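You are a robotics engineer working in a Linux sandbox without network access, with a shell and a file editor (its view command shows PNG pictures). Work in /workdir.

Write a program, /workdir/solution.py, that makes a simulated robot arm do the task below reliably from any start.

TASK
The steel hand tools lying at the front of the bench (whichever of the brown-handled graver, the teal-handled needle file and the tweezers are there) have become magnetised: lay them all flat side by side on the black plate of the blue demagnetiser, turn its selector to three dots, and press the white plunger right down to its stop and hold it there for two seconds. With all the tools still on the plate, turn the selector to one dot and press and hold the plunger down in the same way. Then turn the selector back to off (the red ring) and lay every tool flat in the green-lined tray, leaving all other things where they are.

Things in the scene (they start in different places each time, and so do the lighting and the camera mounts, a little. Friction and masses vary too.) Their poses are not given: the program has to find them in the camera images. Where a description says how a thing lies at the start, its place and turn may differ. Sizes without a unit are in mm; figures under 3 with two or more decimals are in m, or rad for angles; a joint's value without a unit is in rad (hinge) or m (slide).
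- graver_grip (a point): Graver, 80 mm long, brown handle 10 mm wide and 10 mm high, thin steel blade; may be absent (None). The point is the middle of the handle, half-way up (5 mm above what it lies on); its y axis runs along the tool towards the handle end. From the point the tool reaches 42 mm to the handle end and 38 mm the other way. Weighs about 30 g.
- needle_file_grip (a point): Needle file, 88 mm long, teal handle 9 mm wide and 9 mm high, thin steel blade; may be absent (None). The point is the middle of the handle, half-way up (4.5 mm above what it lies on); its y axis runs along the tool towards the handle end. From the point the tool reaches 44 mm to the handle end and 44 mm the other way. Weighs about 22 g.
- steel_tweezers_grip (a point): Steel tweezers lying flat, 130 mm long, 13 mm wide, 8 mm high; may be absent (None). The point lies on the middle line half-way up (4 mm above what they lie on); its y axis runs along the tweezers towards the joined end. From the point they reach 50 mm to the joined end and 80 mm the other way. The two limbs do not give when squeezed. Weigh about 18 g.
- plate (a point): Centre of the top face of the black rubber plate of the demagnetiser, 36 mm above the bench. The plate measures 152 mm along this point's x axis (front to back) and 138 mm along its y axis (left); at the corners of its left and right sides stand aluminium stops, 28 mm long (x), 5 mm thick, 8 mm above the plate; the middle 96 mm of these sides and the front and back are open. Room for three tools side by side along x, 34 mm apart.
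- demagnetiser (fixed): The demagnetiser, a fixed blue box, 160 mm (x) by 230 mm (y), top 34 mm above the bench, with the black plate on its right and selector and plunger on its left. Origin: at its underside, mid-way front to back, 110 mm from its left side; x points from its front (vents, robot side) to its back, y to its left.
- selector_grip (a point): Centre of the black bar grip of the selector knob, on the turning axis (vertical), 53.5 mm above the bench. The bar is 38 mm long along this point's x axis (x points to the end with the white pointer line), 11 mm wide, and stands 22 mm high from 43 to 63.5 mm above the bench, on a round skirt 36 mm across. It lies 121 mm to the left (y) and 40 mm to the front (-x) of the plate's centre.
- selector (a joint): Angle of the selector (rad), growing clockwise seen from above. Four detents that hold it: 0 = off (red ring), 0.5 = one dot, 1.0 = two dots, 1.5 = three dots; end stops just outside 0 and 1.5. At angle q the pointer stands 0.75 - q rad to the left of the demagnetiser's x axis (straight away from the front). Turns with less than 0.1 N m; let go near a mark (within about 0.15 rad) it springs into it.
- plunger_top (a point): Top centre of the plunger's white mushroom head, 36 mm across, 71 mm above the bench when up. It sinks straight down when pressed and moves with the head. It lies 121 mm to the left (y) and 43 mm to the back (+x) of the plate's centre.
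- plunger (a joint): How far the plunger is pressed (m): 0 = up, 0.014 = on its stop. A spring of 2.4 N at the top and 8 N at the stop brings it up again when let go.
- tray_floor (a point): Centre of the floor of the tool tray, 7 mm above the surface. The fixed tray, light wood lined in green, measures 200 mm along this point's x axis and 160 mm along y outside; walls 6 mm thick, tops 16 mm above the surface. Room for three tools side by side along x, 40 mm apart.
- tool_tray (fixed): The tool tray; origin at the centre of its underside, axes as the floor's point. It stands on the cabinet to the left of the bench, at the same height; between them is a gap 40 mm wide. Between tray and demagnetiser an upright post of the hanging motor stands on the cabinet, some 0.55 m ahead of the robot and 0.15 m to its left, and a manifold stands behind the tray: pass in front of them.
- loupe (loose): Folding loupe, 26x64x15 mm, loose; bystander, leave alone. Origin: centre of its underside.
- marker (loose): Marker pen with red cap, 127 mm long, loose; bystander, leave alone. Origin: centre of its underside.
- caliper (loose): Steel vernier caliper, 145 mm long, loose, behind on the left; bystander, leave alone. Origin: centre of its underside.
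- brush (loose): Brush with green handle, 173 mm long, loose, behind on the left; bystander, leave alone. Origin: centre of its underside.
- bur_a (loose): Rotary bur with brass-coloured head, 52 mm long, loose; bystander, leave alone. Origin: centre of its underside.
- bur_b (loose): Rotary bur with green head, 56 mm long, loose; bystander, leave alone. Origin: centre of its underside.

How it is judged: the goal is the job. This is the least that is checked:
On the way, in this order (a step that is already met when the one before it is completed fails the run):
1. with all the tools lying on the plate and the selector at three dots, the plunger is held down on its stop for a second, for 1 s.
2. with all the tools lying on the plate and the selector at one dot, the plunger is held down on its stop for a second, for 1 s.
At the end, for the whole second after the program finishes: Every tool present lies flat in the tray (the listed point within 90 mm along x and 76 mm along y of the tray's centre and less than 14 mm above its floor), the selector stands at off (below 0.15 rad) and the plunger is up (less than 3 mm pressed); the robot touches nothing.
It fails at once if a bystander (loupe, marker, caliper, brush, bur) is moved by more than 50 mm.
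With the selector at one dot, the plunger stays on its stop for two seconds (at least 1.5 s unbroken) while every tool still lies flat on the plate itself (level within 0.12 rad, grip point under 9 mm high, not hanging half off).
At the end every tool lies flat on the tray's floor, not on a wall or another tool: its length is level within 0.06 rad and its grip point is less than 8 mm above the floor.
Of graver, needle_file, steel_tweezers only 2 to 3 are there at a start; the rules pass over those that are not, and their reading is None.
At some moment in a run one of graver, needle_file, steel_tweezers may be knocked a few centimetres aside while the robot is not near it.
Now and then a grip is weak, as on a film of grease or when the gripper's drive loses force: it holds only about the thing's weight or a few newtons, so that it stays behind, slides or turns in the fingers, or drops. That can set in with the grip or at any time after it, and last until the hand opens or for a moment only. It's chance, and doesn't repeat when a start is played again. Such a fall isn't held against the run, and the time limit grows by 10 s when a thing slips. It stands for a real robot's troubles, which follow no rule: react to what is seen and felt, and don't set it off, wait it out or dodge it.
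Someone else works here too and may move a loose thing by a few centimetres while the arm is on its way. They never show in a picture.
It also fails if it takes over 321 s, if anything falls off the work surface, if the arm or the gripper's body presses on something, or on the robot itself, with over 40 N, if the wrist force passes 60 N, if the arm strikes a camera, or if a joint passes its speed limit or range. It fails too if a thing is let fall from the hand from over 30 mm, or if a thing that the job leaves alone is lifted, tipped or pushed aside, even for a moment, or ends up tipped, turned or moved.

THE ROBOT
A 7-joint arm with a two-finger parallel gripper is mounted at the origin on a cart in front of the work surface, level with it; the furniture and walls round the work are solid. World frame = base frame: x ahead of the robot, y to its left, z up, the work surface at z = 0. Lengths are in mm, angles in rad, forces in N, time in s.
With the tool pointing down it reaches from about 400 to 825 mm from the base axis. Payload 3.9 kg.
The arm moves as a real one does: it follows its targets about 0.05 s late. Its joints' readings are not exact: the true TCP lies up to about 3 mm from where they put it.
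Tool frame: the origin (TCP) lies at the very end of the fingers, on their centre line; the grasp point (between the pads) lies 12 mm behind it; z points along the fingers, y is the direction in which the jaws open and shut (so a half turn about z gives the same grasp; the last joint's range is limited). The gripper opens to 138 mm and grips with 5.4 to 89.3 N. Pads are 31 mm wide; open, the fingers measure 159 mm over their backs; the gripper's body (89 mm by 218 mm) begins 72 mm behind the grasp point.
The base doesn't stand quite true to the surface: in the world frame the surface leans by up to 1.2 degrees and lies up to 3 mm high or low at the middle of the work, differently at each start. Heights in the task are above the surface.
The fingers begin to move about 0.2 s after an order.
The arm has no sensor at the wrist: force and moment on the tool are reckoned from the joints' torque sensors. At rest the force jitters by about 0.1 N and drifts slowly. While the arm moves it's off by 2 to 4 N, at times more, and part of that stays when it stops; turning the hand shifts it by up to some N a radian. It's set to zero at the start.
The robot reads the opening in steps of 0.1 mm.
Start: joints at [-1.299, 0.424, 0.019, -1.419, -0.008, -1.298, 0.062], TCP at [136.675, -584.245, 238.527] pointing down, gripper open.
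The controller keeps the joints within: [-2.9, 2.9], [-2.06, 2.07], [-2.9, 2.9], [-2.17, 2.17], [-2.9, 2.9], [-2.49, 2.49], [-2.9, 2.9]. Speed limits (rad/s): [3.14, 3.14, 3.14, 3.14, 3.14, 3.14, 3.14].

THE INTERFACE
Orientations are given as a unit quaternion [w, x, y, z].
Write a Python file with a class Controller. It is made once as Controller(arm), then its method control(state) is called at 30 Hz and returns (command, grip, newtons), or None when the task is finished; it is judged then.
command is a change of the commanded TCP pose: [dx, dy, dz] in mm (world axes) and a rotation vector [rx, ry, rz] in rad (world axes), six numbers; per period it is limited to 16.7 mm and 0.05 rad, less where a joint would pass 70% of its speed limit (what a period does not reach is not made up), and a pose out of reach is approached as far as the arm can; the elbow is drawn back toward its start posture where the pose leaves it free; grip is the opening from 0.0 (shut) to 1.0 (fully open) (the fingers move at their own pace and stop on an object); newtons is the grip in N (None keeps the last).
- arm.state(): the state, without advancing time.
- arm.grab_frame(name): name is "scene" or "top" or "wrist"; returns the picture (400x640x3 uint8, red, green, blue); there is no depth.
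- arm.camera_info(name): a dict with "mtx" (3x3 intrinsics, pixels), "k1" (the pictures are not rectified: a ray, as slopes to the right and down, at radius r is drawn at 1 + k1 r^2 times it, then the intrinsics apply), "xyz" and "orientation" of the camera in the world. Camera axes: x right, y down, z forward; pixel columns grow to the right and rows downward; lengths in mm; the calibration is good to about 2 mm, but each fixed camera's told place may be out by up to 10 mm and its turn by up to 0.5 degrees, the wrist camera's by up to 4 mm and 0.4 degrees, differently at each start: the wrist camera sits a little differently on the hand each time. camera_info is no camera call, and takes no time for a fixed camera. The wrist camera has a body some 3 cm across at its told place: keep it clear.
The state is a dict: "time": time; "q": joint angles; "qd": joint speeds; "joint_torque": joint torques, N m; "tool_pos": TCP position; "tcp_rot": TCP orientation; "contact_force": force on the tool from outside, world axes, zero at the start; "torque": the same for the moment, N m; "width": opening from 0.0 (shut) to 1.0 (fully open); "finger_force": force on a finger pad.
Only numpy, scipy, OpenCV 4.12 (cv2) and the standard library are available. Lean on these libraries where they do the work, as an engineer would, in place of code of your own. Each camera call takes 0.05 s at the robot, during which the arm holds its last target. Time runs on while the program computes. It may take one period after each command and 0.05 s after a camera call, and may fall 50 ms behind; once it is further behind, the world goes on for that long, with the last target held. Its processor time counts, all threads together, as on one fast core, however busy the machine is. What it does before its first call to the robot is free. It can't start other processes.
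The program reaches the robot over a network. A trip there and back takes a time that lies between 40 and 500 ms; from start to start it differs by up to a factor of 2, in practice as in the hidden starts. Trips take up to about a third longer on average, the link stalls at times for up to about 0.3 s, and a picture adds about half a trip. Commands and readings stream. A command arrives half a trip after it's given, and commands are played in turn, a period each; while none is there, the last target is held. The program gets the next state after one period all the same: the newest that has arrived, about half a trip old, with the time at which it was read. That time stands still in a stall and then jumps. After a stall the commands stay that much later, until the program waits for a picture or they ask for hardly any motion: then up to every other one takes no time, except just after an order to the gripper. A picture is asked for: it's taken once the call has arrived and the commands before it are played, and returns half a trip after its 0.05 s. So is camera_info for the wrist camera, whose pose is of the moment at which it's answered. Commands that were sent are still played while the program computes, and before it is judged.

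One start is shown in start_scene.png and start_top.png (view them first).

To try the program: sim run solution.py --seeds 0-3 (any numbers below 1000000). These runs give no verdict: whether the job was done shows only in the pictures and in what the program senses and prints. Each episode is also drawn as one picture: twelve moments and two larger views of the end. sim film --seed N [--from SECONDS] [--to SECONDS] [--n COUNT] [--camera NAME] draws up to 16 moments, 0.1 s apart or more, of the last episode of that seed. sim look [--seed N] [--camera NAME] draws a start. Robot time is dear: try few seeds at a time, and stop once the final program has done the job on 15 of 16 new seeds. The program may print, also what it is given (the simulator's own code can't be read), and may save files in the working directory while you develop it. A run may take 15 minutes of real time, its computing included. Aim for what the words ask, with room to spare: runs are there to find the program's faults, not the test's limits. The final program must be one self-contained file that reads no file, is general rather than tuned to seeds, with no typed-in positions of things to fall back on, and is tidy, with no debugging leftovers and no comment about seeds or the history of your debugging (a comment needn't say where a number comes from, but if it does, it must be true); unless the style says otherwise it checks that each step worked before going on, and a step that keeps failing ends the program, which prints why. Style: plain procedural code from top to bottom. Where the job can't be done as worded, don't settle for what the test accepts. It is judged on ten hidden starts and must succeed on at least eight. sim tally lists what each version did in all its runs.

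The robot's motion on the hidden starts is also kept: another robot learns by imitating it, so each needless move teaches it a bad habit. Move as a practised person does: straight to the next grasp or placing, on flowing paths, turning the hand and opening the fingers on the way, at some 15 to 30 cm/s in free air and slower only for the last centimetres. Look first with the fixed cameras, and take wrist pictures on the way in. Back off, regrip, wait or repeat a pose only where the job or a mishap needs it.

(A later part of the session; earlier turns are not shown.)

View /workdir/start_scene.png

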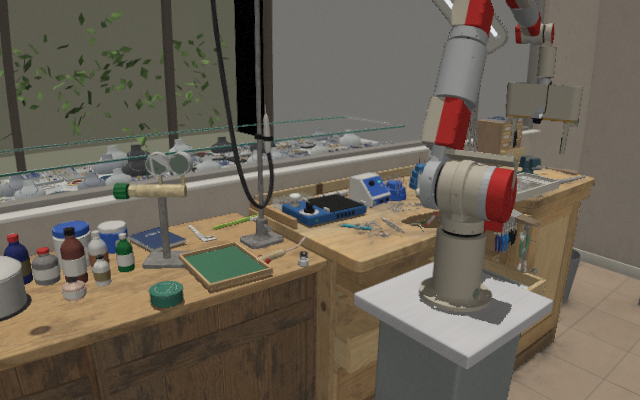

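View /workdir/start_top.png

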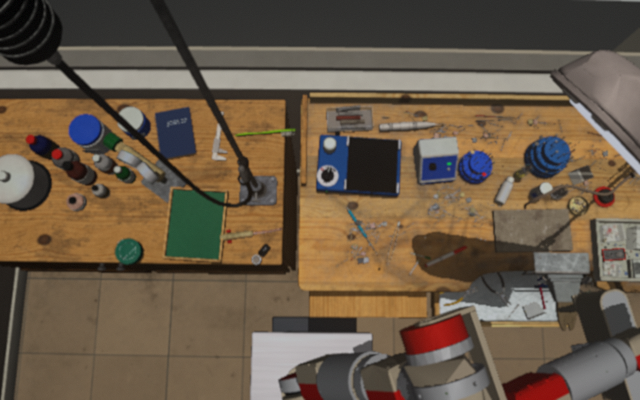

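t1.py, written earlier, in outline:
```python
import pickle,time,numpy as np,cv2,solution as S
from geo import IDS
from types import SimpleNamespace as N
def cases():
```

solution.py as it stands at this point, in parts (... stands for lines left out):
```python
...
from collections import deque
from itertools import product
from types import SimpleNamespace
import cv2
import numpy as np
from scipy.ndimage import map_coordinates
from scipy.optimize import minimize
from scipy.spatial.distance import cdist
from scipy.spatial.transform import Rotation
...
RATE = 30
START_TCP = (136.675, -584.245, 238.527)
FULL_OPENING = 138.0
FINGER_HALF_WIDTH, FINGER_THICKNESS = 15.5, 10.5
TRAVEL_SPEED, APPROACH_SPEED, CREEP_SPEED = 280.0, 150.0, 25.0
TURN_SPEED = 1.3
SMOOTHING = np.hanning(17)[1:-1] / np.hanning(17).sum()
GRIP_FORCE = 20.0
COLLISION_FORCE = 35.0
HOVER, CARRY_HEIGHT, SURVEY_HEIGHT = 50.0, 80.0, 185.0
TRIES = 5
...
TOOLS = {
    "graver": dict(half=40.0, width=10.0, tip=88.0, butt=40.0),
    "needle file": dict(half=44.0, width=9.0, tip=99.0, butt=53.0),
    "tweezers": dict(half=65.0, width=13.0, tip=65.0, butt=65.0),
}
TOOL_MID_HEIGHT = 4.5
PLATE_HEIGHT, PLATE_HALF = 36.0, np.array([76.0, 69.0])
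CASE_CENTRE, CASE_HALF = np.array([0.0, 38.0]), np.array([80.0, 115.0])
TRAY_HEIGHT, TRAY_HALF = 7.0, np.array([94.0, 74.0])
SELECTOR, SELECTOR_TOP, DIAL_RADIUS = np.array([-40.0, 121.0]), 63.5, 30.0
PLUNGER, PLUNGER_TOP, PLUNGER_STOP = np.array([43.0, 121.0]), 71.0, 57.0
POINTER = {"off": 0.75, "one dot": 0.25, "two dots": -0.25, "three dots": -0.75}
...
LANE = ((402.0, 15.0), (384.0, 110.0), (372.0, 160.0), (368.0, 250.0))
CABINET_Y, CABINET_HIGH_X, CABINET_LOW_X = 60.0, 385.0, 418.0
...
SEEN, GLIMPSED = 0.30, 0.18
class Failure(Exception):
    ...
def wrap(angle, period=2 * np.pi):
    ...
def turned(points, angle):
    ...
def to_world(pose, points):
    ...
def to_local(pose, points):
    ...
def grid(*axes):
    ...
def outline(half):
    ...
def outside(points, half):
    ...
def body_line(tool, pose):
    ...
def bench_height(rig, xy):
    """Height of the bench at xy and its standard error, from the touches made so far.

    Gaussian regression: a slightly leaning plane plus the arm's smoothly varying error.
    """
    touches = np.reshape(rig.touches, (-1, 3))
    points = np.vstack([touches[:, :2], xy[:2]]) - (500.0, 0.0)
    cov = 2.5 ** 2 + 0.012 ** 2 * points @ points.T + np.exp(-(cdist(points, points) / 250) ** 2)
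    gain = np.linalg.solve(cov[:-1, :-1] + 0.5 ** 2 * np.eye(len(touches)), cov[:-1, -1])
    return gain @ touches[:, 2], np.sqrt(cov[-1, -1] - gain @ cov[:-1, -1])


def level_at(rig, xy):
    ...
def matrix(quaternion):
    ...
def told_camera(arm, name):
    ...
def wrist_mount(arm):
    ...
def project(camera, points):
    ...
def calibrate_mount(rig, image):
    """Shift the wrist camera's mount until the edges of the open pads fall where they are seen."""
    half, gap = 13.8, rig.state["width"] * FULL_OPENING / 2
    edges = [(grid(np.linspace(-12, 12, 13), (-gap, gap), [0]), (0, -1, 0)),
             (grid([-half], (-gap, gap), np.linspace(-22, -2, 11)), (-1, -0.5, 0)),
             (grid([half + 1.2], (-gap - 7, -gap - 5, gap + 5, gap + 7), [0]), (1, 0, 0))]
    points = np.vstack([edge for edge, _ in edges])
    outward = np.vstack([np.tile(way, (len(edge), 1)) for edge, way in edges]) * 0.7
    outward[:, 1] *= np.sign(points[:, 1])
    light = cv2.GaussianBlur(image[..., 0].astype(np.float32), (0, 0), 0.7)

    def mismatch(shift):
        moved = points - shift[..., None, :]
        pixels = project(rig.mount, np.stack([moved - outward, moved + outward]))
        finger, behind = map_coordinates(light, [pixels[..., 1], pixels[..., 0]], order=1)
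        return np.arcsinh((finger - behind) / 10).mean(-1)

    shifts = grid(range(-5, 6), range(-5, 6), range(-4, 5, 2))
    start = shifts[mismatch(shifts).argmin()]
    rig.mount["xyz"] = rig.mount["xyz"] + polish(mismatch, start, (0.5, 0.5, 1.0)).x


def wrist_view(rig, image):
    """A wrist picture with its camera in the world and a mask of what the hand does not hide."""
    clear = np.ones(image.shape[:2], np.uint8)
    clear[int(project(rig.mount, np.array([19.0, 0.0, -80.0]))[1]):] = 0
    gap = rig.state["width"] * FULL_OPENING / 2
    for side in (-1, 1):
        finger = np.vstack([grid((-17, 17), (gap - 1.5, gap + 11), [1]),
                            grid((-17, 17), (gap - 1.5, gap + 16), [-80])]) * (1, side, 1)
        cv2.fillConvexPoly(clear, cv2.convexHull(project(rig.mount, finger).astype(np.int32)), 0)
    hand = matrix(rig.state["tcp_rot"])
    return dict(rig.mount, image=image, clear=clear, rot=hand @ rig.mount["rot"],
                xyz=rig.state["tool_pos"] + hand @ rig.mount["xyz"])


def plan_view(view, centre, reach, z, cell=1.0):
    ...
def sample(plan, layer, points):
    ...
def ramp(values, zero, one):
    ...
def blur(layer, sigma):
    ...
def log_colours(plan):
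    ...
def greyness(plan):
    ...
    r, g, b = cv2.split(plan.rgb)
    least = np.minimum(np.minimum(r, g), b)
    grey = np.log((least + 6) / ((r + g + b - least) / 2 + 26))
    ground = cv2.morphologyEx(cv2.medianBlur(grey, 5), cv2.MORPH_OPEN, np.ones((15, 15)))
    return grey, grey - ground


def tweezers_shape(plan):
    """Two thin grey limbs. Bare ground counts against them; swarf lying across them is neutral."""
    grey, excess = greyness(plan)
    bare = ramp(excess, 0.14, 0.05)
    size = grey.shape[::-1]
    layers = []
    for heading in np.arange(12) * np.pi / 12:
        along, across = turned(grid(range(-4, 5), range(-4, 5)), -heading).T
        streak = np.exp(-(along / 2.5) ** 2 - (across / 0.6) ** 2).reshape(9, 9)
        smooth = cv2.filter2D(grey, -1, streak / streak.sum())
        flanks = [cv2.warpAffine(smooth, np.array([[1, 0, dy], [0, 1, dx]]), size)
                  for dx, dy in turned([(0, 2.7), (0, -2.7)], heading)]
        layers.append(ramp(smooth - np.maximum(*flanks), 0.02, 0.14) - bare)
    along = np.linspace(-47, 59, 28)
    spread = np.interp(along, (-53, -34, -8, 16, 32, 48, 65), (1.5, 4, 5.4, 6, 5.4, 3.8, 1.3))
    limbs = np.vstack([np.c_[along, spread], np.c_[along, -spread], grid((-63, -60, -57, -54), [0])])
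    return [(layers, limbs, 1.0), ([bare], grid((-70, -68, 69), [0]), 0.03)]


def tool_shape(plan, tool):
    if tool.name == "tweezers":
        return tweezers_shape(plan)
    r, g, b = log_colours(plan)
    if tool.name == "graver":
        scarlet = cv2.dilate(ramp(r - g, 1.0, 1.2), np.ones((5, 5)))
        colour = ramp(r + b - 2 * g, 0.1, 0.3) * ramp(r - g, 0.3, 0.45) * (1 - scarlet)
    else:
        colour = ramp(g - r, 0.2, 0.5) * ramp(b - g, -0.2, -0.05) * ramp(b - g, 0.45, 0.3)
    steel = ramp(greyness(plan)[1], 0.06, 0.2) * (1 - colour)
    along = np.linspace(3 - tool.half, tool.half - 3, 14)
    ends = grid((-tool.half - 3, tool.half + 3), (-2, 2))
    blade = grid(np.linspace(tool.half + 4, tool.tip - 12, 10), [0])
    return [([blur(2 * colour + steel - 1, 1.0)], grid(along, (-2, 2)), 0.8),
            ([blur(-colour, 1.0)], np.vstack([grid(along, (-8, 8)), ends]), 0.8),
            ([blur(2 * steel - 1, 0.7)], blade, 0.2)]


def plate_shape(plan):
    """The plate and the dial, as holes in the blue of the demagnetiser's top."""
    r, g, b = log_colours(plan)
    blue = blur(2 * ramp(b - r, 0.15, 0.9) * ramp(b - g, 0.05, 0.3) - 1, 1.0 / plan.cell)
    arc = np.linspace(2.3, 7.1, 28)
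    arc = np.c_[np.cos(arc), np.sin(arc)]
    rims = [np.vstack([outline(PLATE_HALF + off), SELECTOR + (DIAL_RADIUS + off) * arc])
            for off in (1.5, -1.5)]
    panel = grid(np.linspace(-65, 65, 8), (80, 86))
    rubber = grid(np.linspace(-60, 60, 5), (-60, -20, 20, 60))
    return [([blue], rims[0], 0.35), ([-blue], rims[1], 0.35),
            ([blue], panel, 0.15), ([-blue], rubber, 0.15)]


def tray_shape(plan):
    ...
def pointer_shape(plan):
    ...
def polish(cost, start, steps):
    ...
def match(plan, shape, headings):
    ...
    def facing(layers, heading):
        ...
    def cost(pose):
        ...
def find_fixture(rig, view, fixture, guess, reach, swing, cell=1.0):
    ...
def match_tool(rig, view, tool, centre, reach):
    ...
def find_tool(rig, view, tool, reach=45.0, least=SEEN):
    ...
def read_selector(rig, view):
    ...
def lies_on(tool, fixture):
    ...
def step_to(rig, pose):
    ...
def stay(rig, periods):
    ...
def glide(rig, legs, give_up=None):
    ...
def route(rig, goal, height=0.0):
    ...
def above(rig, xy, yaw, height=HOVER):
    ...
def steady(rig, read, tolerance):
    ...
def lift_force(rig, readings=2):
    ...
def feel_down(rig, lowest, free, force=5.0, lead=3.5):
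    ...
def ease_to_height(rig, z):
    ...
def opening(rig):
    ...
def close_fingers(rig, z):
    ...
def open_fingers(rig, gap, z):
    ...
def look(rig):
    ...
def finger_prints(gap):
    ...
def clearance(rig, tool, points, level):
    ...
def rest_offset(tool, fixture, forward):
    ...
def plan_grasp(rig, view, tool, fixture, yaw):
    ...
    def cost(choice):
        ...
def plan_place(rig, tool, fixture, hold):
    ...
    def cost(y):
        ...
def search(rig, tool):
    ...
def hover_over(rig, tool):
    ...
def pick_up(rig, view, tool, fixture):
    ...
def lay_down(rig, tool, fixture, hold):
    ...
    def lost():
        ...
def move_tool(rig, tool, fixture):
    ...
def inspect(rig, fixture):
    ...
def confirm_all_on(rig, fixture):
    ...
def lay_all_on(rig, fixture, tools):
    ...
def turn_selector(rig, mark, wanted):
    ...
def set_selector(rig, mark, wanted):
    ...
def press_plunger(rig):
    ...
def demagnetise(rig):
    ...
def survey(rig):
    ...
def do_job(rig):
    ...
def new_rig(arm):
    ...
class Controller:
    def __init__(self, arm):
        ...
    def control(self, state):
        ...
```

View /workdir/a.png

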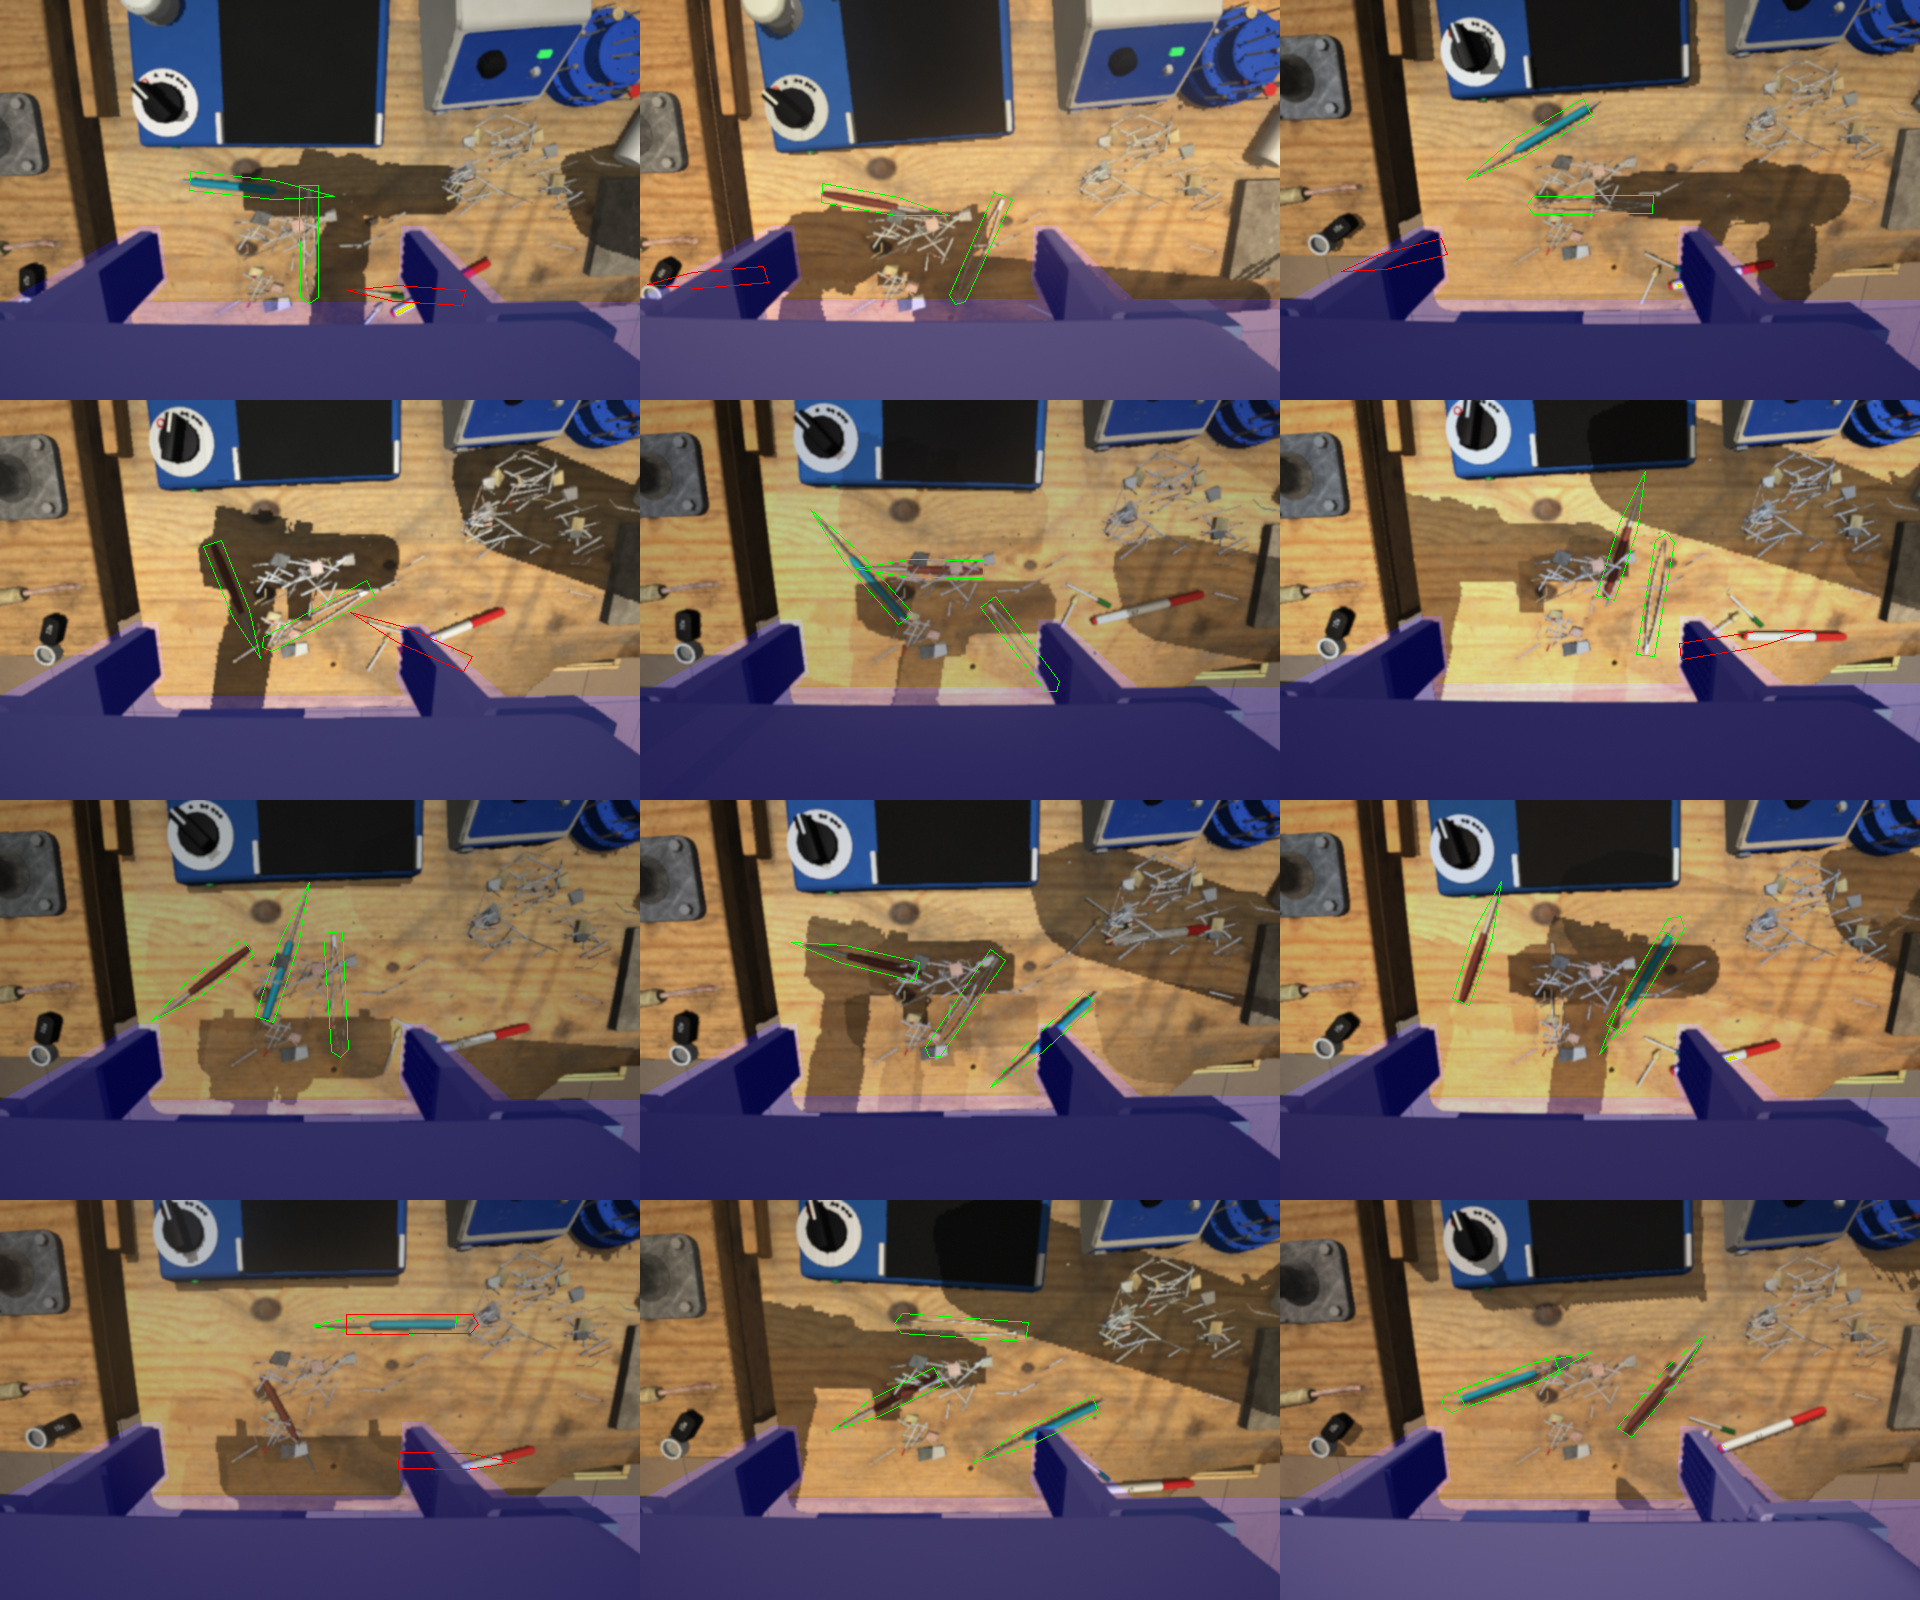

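```bash
cd /workdir; cat > t2.py <<'E'
from t1 import *
G={1:(459.7,-86,-1.76),3:(423.7,-65,-2.82),4:(431.6,-151,1.55),5:(437.3,-181,-.31),6:(433,-55.6,2.19),7:(441.2,-81.5,1.32),8:(436.2,-30.2,-.4),10:(410.4,-107,2.04),11:(394.8,-215.5,-.67),9:(385,-118,-2.65)}
I=[];J=[]
for s,rig,v,t in cases():
  if s in G:
    p=np.array(G[s]); pl=S.plan_view(v,p,55.,3); r,g,b=S.log_colours(pl)
    pts=S.to_world(p,S.grid(np.linspace(-35,35,30),[0]))
    print(s,'r-g',np.percentile(S.sample(pl,r-g,pts),[25,50,90]),'g-b',np.percentile(S.sample(pl,g-b,pts),[25,50,90]),'ground',np.percentile(r-g,[50,90]),np.percentile(g-b,[50]))
    I.append(cv2.resize(np.vstack([pl.rgb[...,::-1]]+[np.dstack([np.clip(x,0,1)*255]*3) for x in (r-g,(r-g)-.5*(g-b)+.2)]).astype(np.uint8),None,fx=1.7,fy=1.7))
  if s in (4,8,11):
    P,L=pickle.load(open(f'd/p2_{IDS[s]}.pkl','rb')); v2=S.wrist_view(rig,P[2][1]); pl=S.plan_view(v2,rig.plate.pose[:2]+(0,40),(95,125.),S.bench_height(rig,rig.plate.pose)[0]+36,.4)
    im=pl.rgb[...,::-1].astype(np.uint8).copy()
    for k,(l,pts,w) in enumerate(S.plate_shape(pl)[:2]):
      for q in (S.to_world(rig.plate.pose,pts)-pl.corner)/.4: cv2.circle(im,(round(q[1]),round(q[0])),1,[(0,255,0),(0,0,255)][k],-1)
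    J.append(im[::-1,::-1])
I=np.hstack(I);J=np.hstack(J); w=min(I.shape[1],J.shape[1])
cv2.imwrite('a.png',np.vstack([I[:,:w],J[:,:w]]))
E
python3 t2.py
```

View /workdir/a.png

```text
1 r-g [0.59 0.61 0.63] g-b [0.23 0.23 0.24] ground [0.22 0.32] [0.39]
3 r-g [0.49 0.5  0.53] g-b [0.15 0.15 0.16] ground [0.23 0.28] [0.38]
4 r-g [0.22 0.42 0.56] g-b [0.06 0.13 0.21] ground [0.21 0.29] [0.36]
5 r-g [0.53 0.59 0.62] g-b [0.13 0.19 0.23] ground [0.22 0.28] [0.39]
6 r-g [0.59 0.61 0.63] g-b [0.18 0.18 0.19] ground [0.17 0.28] [0.4]
7 r-g [0.55 0.58 0.59] g-b [0.15 0.16 0.17] ground [0.25 0.3 ] [0.38]
8 r-g [0.66 0.67 0.69] g-b [0.24 0.24 0.25] ground [0.21 0.33] [0.47]
9 r-g [0.22 0.26 0.3 ] g-b [0.16 0.28 0.39] ground [0.25 0.3 ] [0.39]
10 r-g [0.5  0.57 0.63] g-b [0.16 0.2  0.23] ground [0.27 0.32] [0.42]
11 r-g [0.61 0.63 0.64] g-b [0.18 0.18 0.19] ground [0.27 0.31] [0.38]
```

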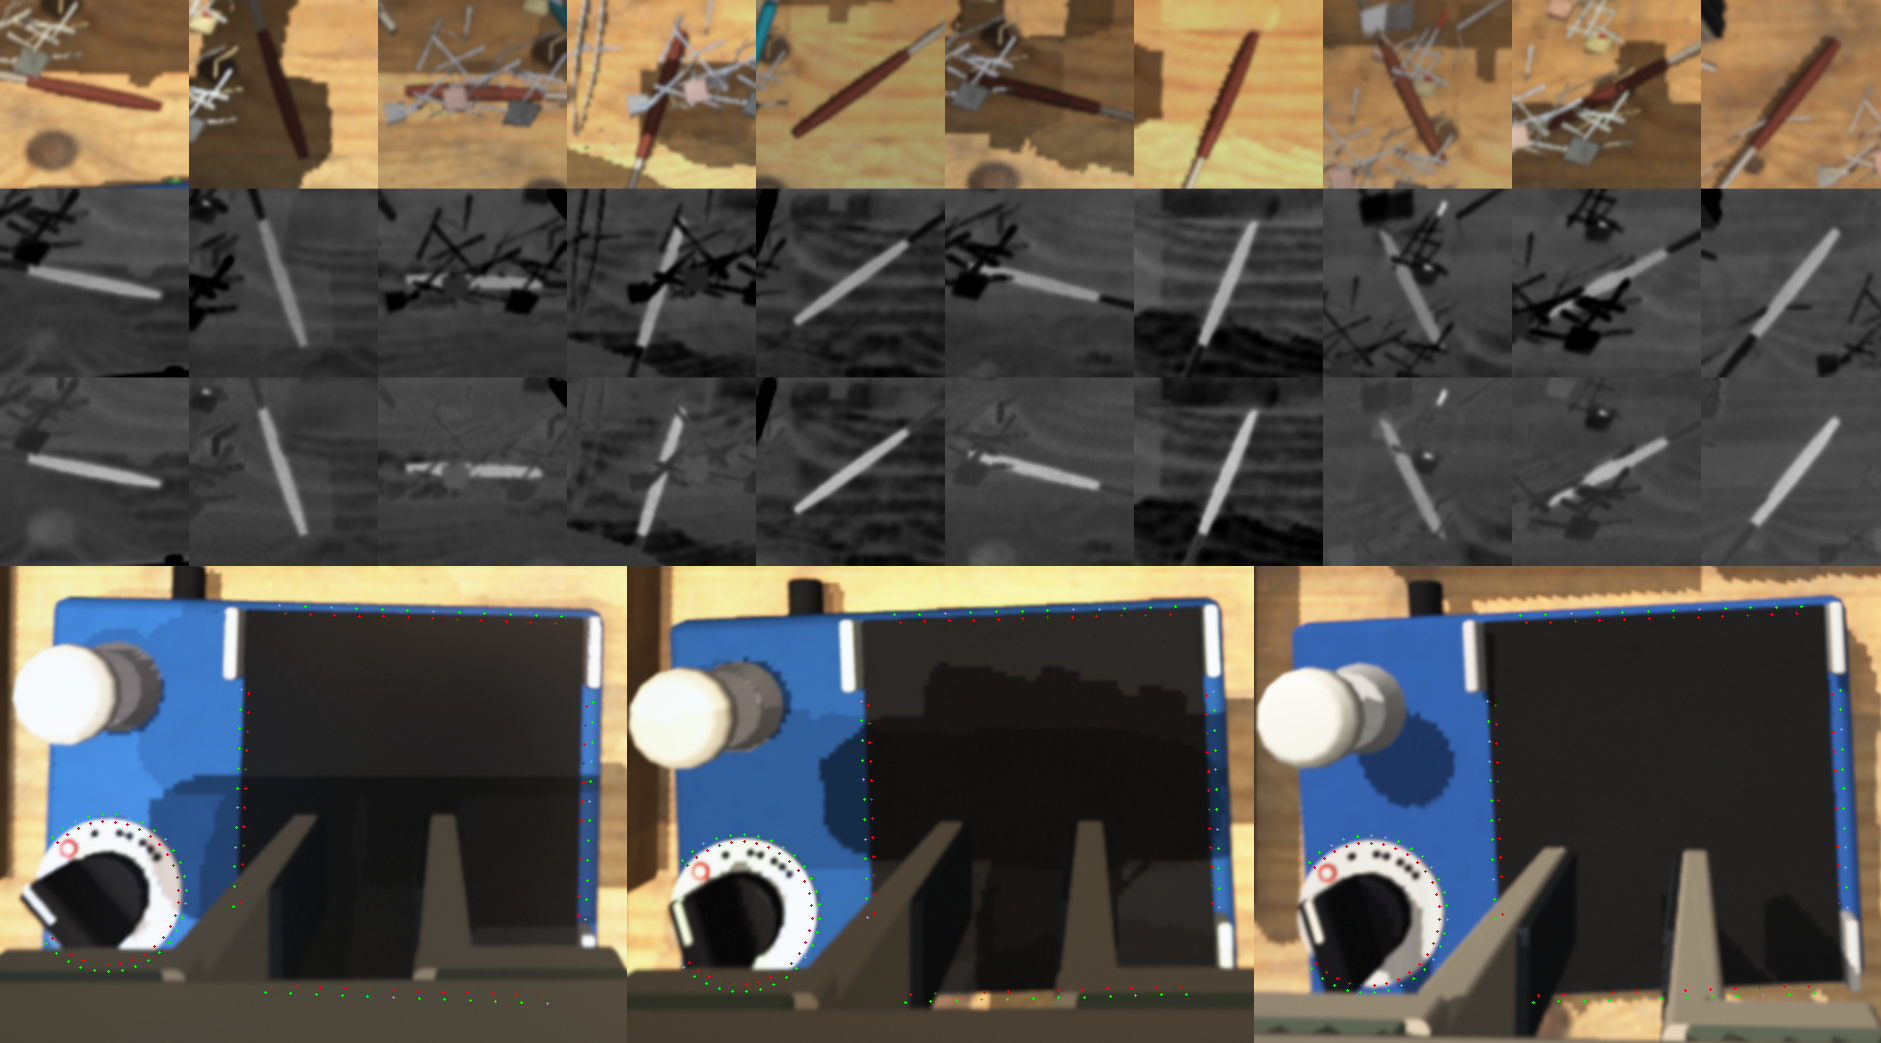

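```bash
cd /workdir; cat > ed.py <<'E'
def rep(*pairs,f='solution.py'):
    s=open(f).read()
    for a,b in zip(pairs[::2],pairs[1::2]):
        assert s.count(a)==1,(s.count(a),a)
        s=s.replace(a,b)
    open(f,'w').write(s)
E
python3 - <<'E'
from ed import rep
rep('''rig.state["width"] * FULL_OPENING / 2
    edges''','''rig.state["width"] * FULL_OPENING / 2 + 1.0
    edges''',
'''def tweezers_shape(plan):''','''def handle_colour(plan, name):
    r, g, b = log_colours(plan)
    if name == "needle file":
        return ramp(g - r, 0.2, 0.5) * ramp(b - g, -0.2, -0.05) * ramp(b - g, 0.45, 0.3)
    scarlet = cv2.dilate(ramp(r - g, 0.85, 0.95), np.ones((7, 7)))
    return ramp(r - g - 0.5 * (g - b), 0.15, 0.3) * (1 - scarlet)


def tweezers_shape(plan):''',
'''    size = grey''','''    no_handle = 1 - cv2.dilate(handle_colour(plan, "needle file"), np.ones((7, 7)))
    size = grey''',
"0.02, 0.14) - bare","0.02, 0.14) * no_handle - bare",
'''    r, g, b = log_colours(plan)
    if tool.name == "graver":
        scarlet = cv2.dilate(ramp(r - g, 1.0, 1.2), np.ones((5, 5)))
        colour = ramp(r + b - 2 * g, 0.1, 0.3) * ramp(r - g, 0.3, 0.45) * (1 - scarlet)
    else:
        colour = ramp(g - r, 0.2, 0.5) * ramp(b - g, -0.2, -0.05) * ramp(b - g, 0.45, 0.3)
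''','''    colour = handle_colour(plan, tool.name)
''',
"outline(PLATE_HALF + off)","outline(PLATE_HALF + off - 0.7)",
'''    return gain @ touches[:, 2], np''','''    return gain @ touches[:, 2], np''')
E
python3 t1.py; cat > t3.py <<'E'
from t1 import *
for s,rig,v,t in cases():
    pl=S.plan_view(v,(420,-350),(120,60.),3); r,g,b=S.log_colours(pl); m=((r-g)>.6)&(pl.seen>0)
    if m.any(): print(s,m.sum(),np.percentile((r-g)[m],[30,50,90]),np.percentile((g-b)[m],[50]))
E
python3 t3.py
```

View /workdir/a.png

```text
    [ 605.83 -171.21   -0.02] 0.54    [446.22 342.06  -0.1 ] 0.81    [ 599.14 -165.83   -0.01] 0.67    [558.81 -45.64   0.72] 0.82off
0 mount [2.53 0.38 1.58] 1.9 graver [ 347.94 -310.83    1.51] 0.12 t1.15 | needle file [477.08 -92.07  -1.69] 0.92 t0.36 | tweezers [ 410.72 -171.64    3.13] 0.72 t1.00 | 
    [ 596.86 -147.21    0.08] 0.54    [409.35 345.08  -0.02] 0.76    [ 602.3  -161.25    0.07] 0.62    [554.6  -43.62   0.81] 0.97off
1 mount [2.4  4.29 0.68] 0.73 graver [460.21 -86.06  -1.76] 0.75 t0.65 | needle file [334.95 -61.59  -1.45] 0.06 t0.67 | tweezers [ 402.07 -213.4     2.75] 0.86 t1.03 | 
    [ 607.65 -164.91    0.07] 0.54    [441.59 331.99  -0.09] 0.8    [ 597.99 -166.86    0.07] 0.48    [ 597.99 -164.92    0.06] 0.58    [550.89 -51.11   0.51] 0.55one dot
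2 mount [ 3.3   0.85 -0.73] 0.87 graver [339.    51.     1.97] 0.0 t0.40 | needle file [ 479.29 -113.18    2.08] 0.94 t0.50 | tweezers [ 397.15 -156.28    1.58] 0.76 t0.58 | 
    [ 602.66 -169.91    0.05] 0.54    [410.59 327.64  -0.1 ] 0.81    [ 599.94 -160.99    0.03] 0.47    [ 600.19 -160.22    0.03] 0.6    [554.43 -38.86  -0.32] 0.8two dots
3 mount [0.07 1.55 1.9 ] 0.3 graver [424.09 -64.8   -2.82] 0.84 t0.39 | needle file [ 341.07 -291.16    1.12] 0.08 t0.25 | tweezers [ 381.49 -163.46    2.08] 0.68 t0.35 | 
    [ 586.73 -165.8    -0.02] 0.54    [432.24 337.57   0.02] 0.8    [ 594.81 -166.98   -0.03] 0.49    [ 594.59 -167.38   -0.03] 0.56    [558.95 -44.7    0.73] 1.0off
4 mount [-0.55  1.39 -3.25] 0.3 graver [ 431.92 -149.95    1.54] 0.65 t0.21 | needle file [411.89 -76.88   0.67] 0.82 t0.18 | tweezers [ 344.54 -235.56   -2.49] 0.66 t0.30 | 
    [ 608.48 -175.57    0.05] 0.53    [427.07 333.98  -0.13] 0.76    [ 610.27 -174.46    0.04] 0.4    [ 609.38 -176.23    0.04] 0.59    [564.04 -53.08  -0.3 ] 0.86two dots
5 mount [-2.73  0.43 -1.74] 0.28 graver [ 437.41 -181.25   -0.31] 0.74 t0.20 | needle file [ 338.92 -291.67   -1.38] 0.05 t0.21 | tweezers [ 396.06 -223.52   -0.14] 0.91 t0.38 | 
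    [ 605.38 -180.23    0.04] 0.53    [448.9  323.58  -0.09] 0.77    [ 604.22 -175.81    0.03] 0.44    [ 604.29 -173.96    0.03] 0.61    [561.21 -55.77   0.78] 0.99off
6 mount [0.65 0.26 3.11] 0.29 graver [433.4  -54.74   2.19] 0.81 t0.33 | needle file [ 420.91 -116.54   -0.34] 0.76 t0.35 | tweezers [ 407.48 -181.03   -3.07] 0.84 t0.43 | 
    [ 600.7  -162.09    0.02] 0.55    [436.18 340.95  -0.02] 0.8    [ 596.11 -160.19    0.01] 0.48    [ 596.08 -160.42    0.01] 0.61    [554.38 -39.68   0.26] 0.9one dot
7 mount [0.72 2.43 0.87] 0.26 graver [441.2  -84.31   1.33] 0.8 t0.13 | needle file [ 369.5  -275.52    2.36] 0.59 t0.16 | tweezers [ 395.25 -170.01    2.55] 0.62 t0.54 | 
    [ 597.62 -163.52    0.05] 0.57    [445.13 328.34  -0.03] 0.77    [ 595.96 -160.73    0.04] 0.49    [ 596.5  -157.92    0.04] 0.59    [549.68 -41.64   0.27] 0.7one dot
8 mount [1.25 2.79 0.65] 0.28 graver [436.82 -29.4   -0.4 ] 0.87 t0.19 | needle file [ 432.98 -218.3     2.64] 0.92 t0.24 | tweezers [ 400.01 -120.02   -3.09] 0.33 t0.39 | 
    [ 615.52 -162.11    0.02] 0.56    [447.04 331.47  -0.09] 0.79    [ 603.78 -166.6     0.01] 0.37    [ 603.74 -164.72    0.02] 0.6    [563.45 -44.97   0.27] 0.57one dot
9 mount [ 0.3  -0.27  0.86] 0.33 graver [ 389.9  -120.93   -2.69] 0.69 t0.19 | needle file [ 479.54 -263.97    1.58] 0.82 t0.21 | tweezers [342.68  69.29  -1.29] 0.03 t0.36 | 
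    [ 597.45 -169.5    -0.05] 0.51    [450.28 338.48  -0.11] 0.72    [ 599.62 -171.35   -0.06] 0.44    [ 599.25 -173.66   -0.06] 0.64    [566.89 -48.12   0.19] 0.95one dot
10 mount [ 2.9   4.04 -1.7 ] 0.39 graver [ 410.82 -105.63    2.06] 0.74 t0.27 | needle file [ 378.36 -280.54    2.04] 0.75 t0.27 | tweezers [ 480.22 -171.93    1.5 ] 0.75 t0.48 | 
    [ 595.37 -170.96    0.07] 0.55    [401.45 318.81  -0.1 ] 0.69    [ 606.35 -172.34    0.05] 0.47    [ 607.22 -169.76    0.05] 0.66    [559.03 -53.5    0.32] 0.86one dot
11 mount [ 3.56  0.11 -1.88] 0.37 graver [ 395.31 -216.29   -0.67] 0.95 t0.25 | needle file [419.05 -52.29  -1.24] 0.94 t0.26 | tweezers [341.    72.    -1.29] 0.03 t0.44 | 
0 292 [1.19 1.4  1.45] [0.1]
2 420 [1.16 1.39 1.48] [0.12]
3 439 [1.09 1.35 1.43] [0.11]
4 123 [0.85 1.05 1.32] [0.19]
5 44 [0.85 0.99 1.37] [0.19]
6 442 [1.13 1.39 1.46] [0.11]
7 32 [0.68 0.75 1.11] [0.15]
8 478 [1.14 1.38 1.47] [0.15]
9 425 [1.06 1.23 1.32] [0.2]
10 8 [0.64 0.69 0.74] [0.27]
11 370 [1.19 1.44 1.52] [0.1]
```

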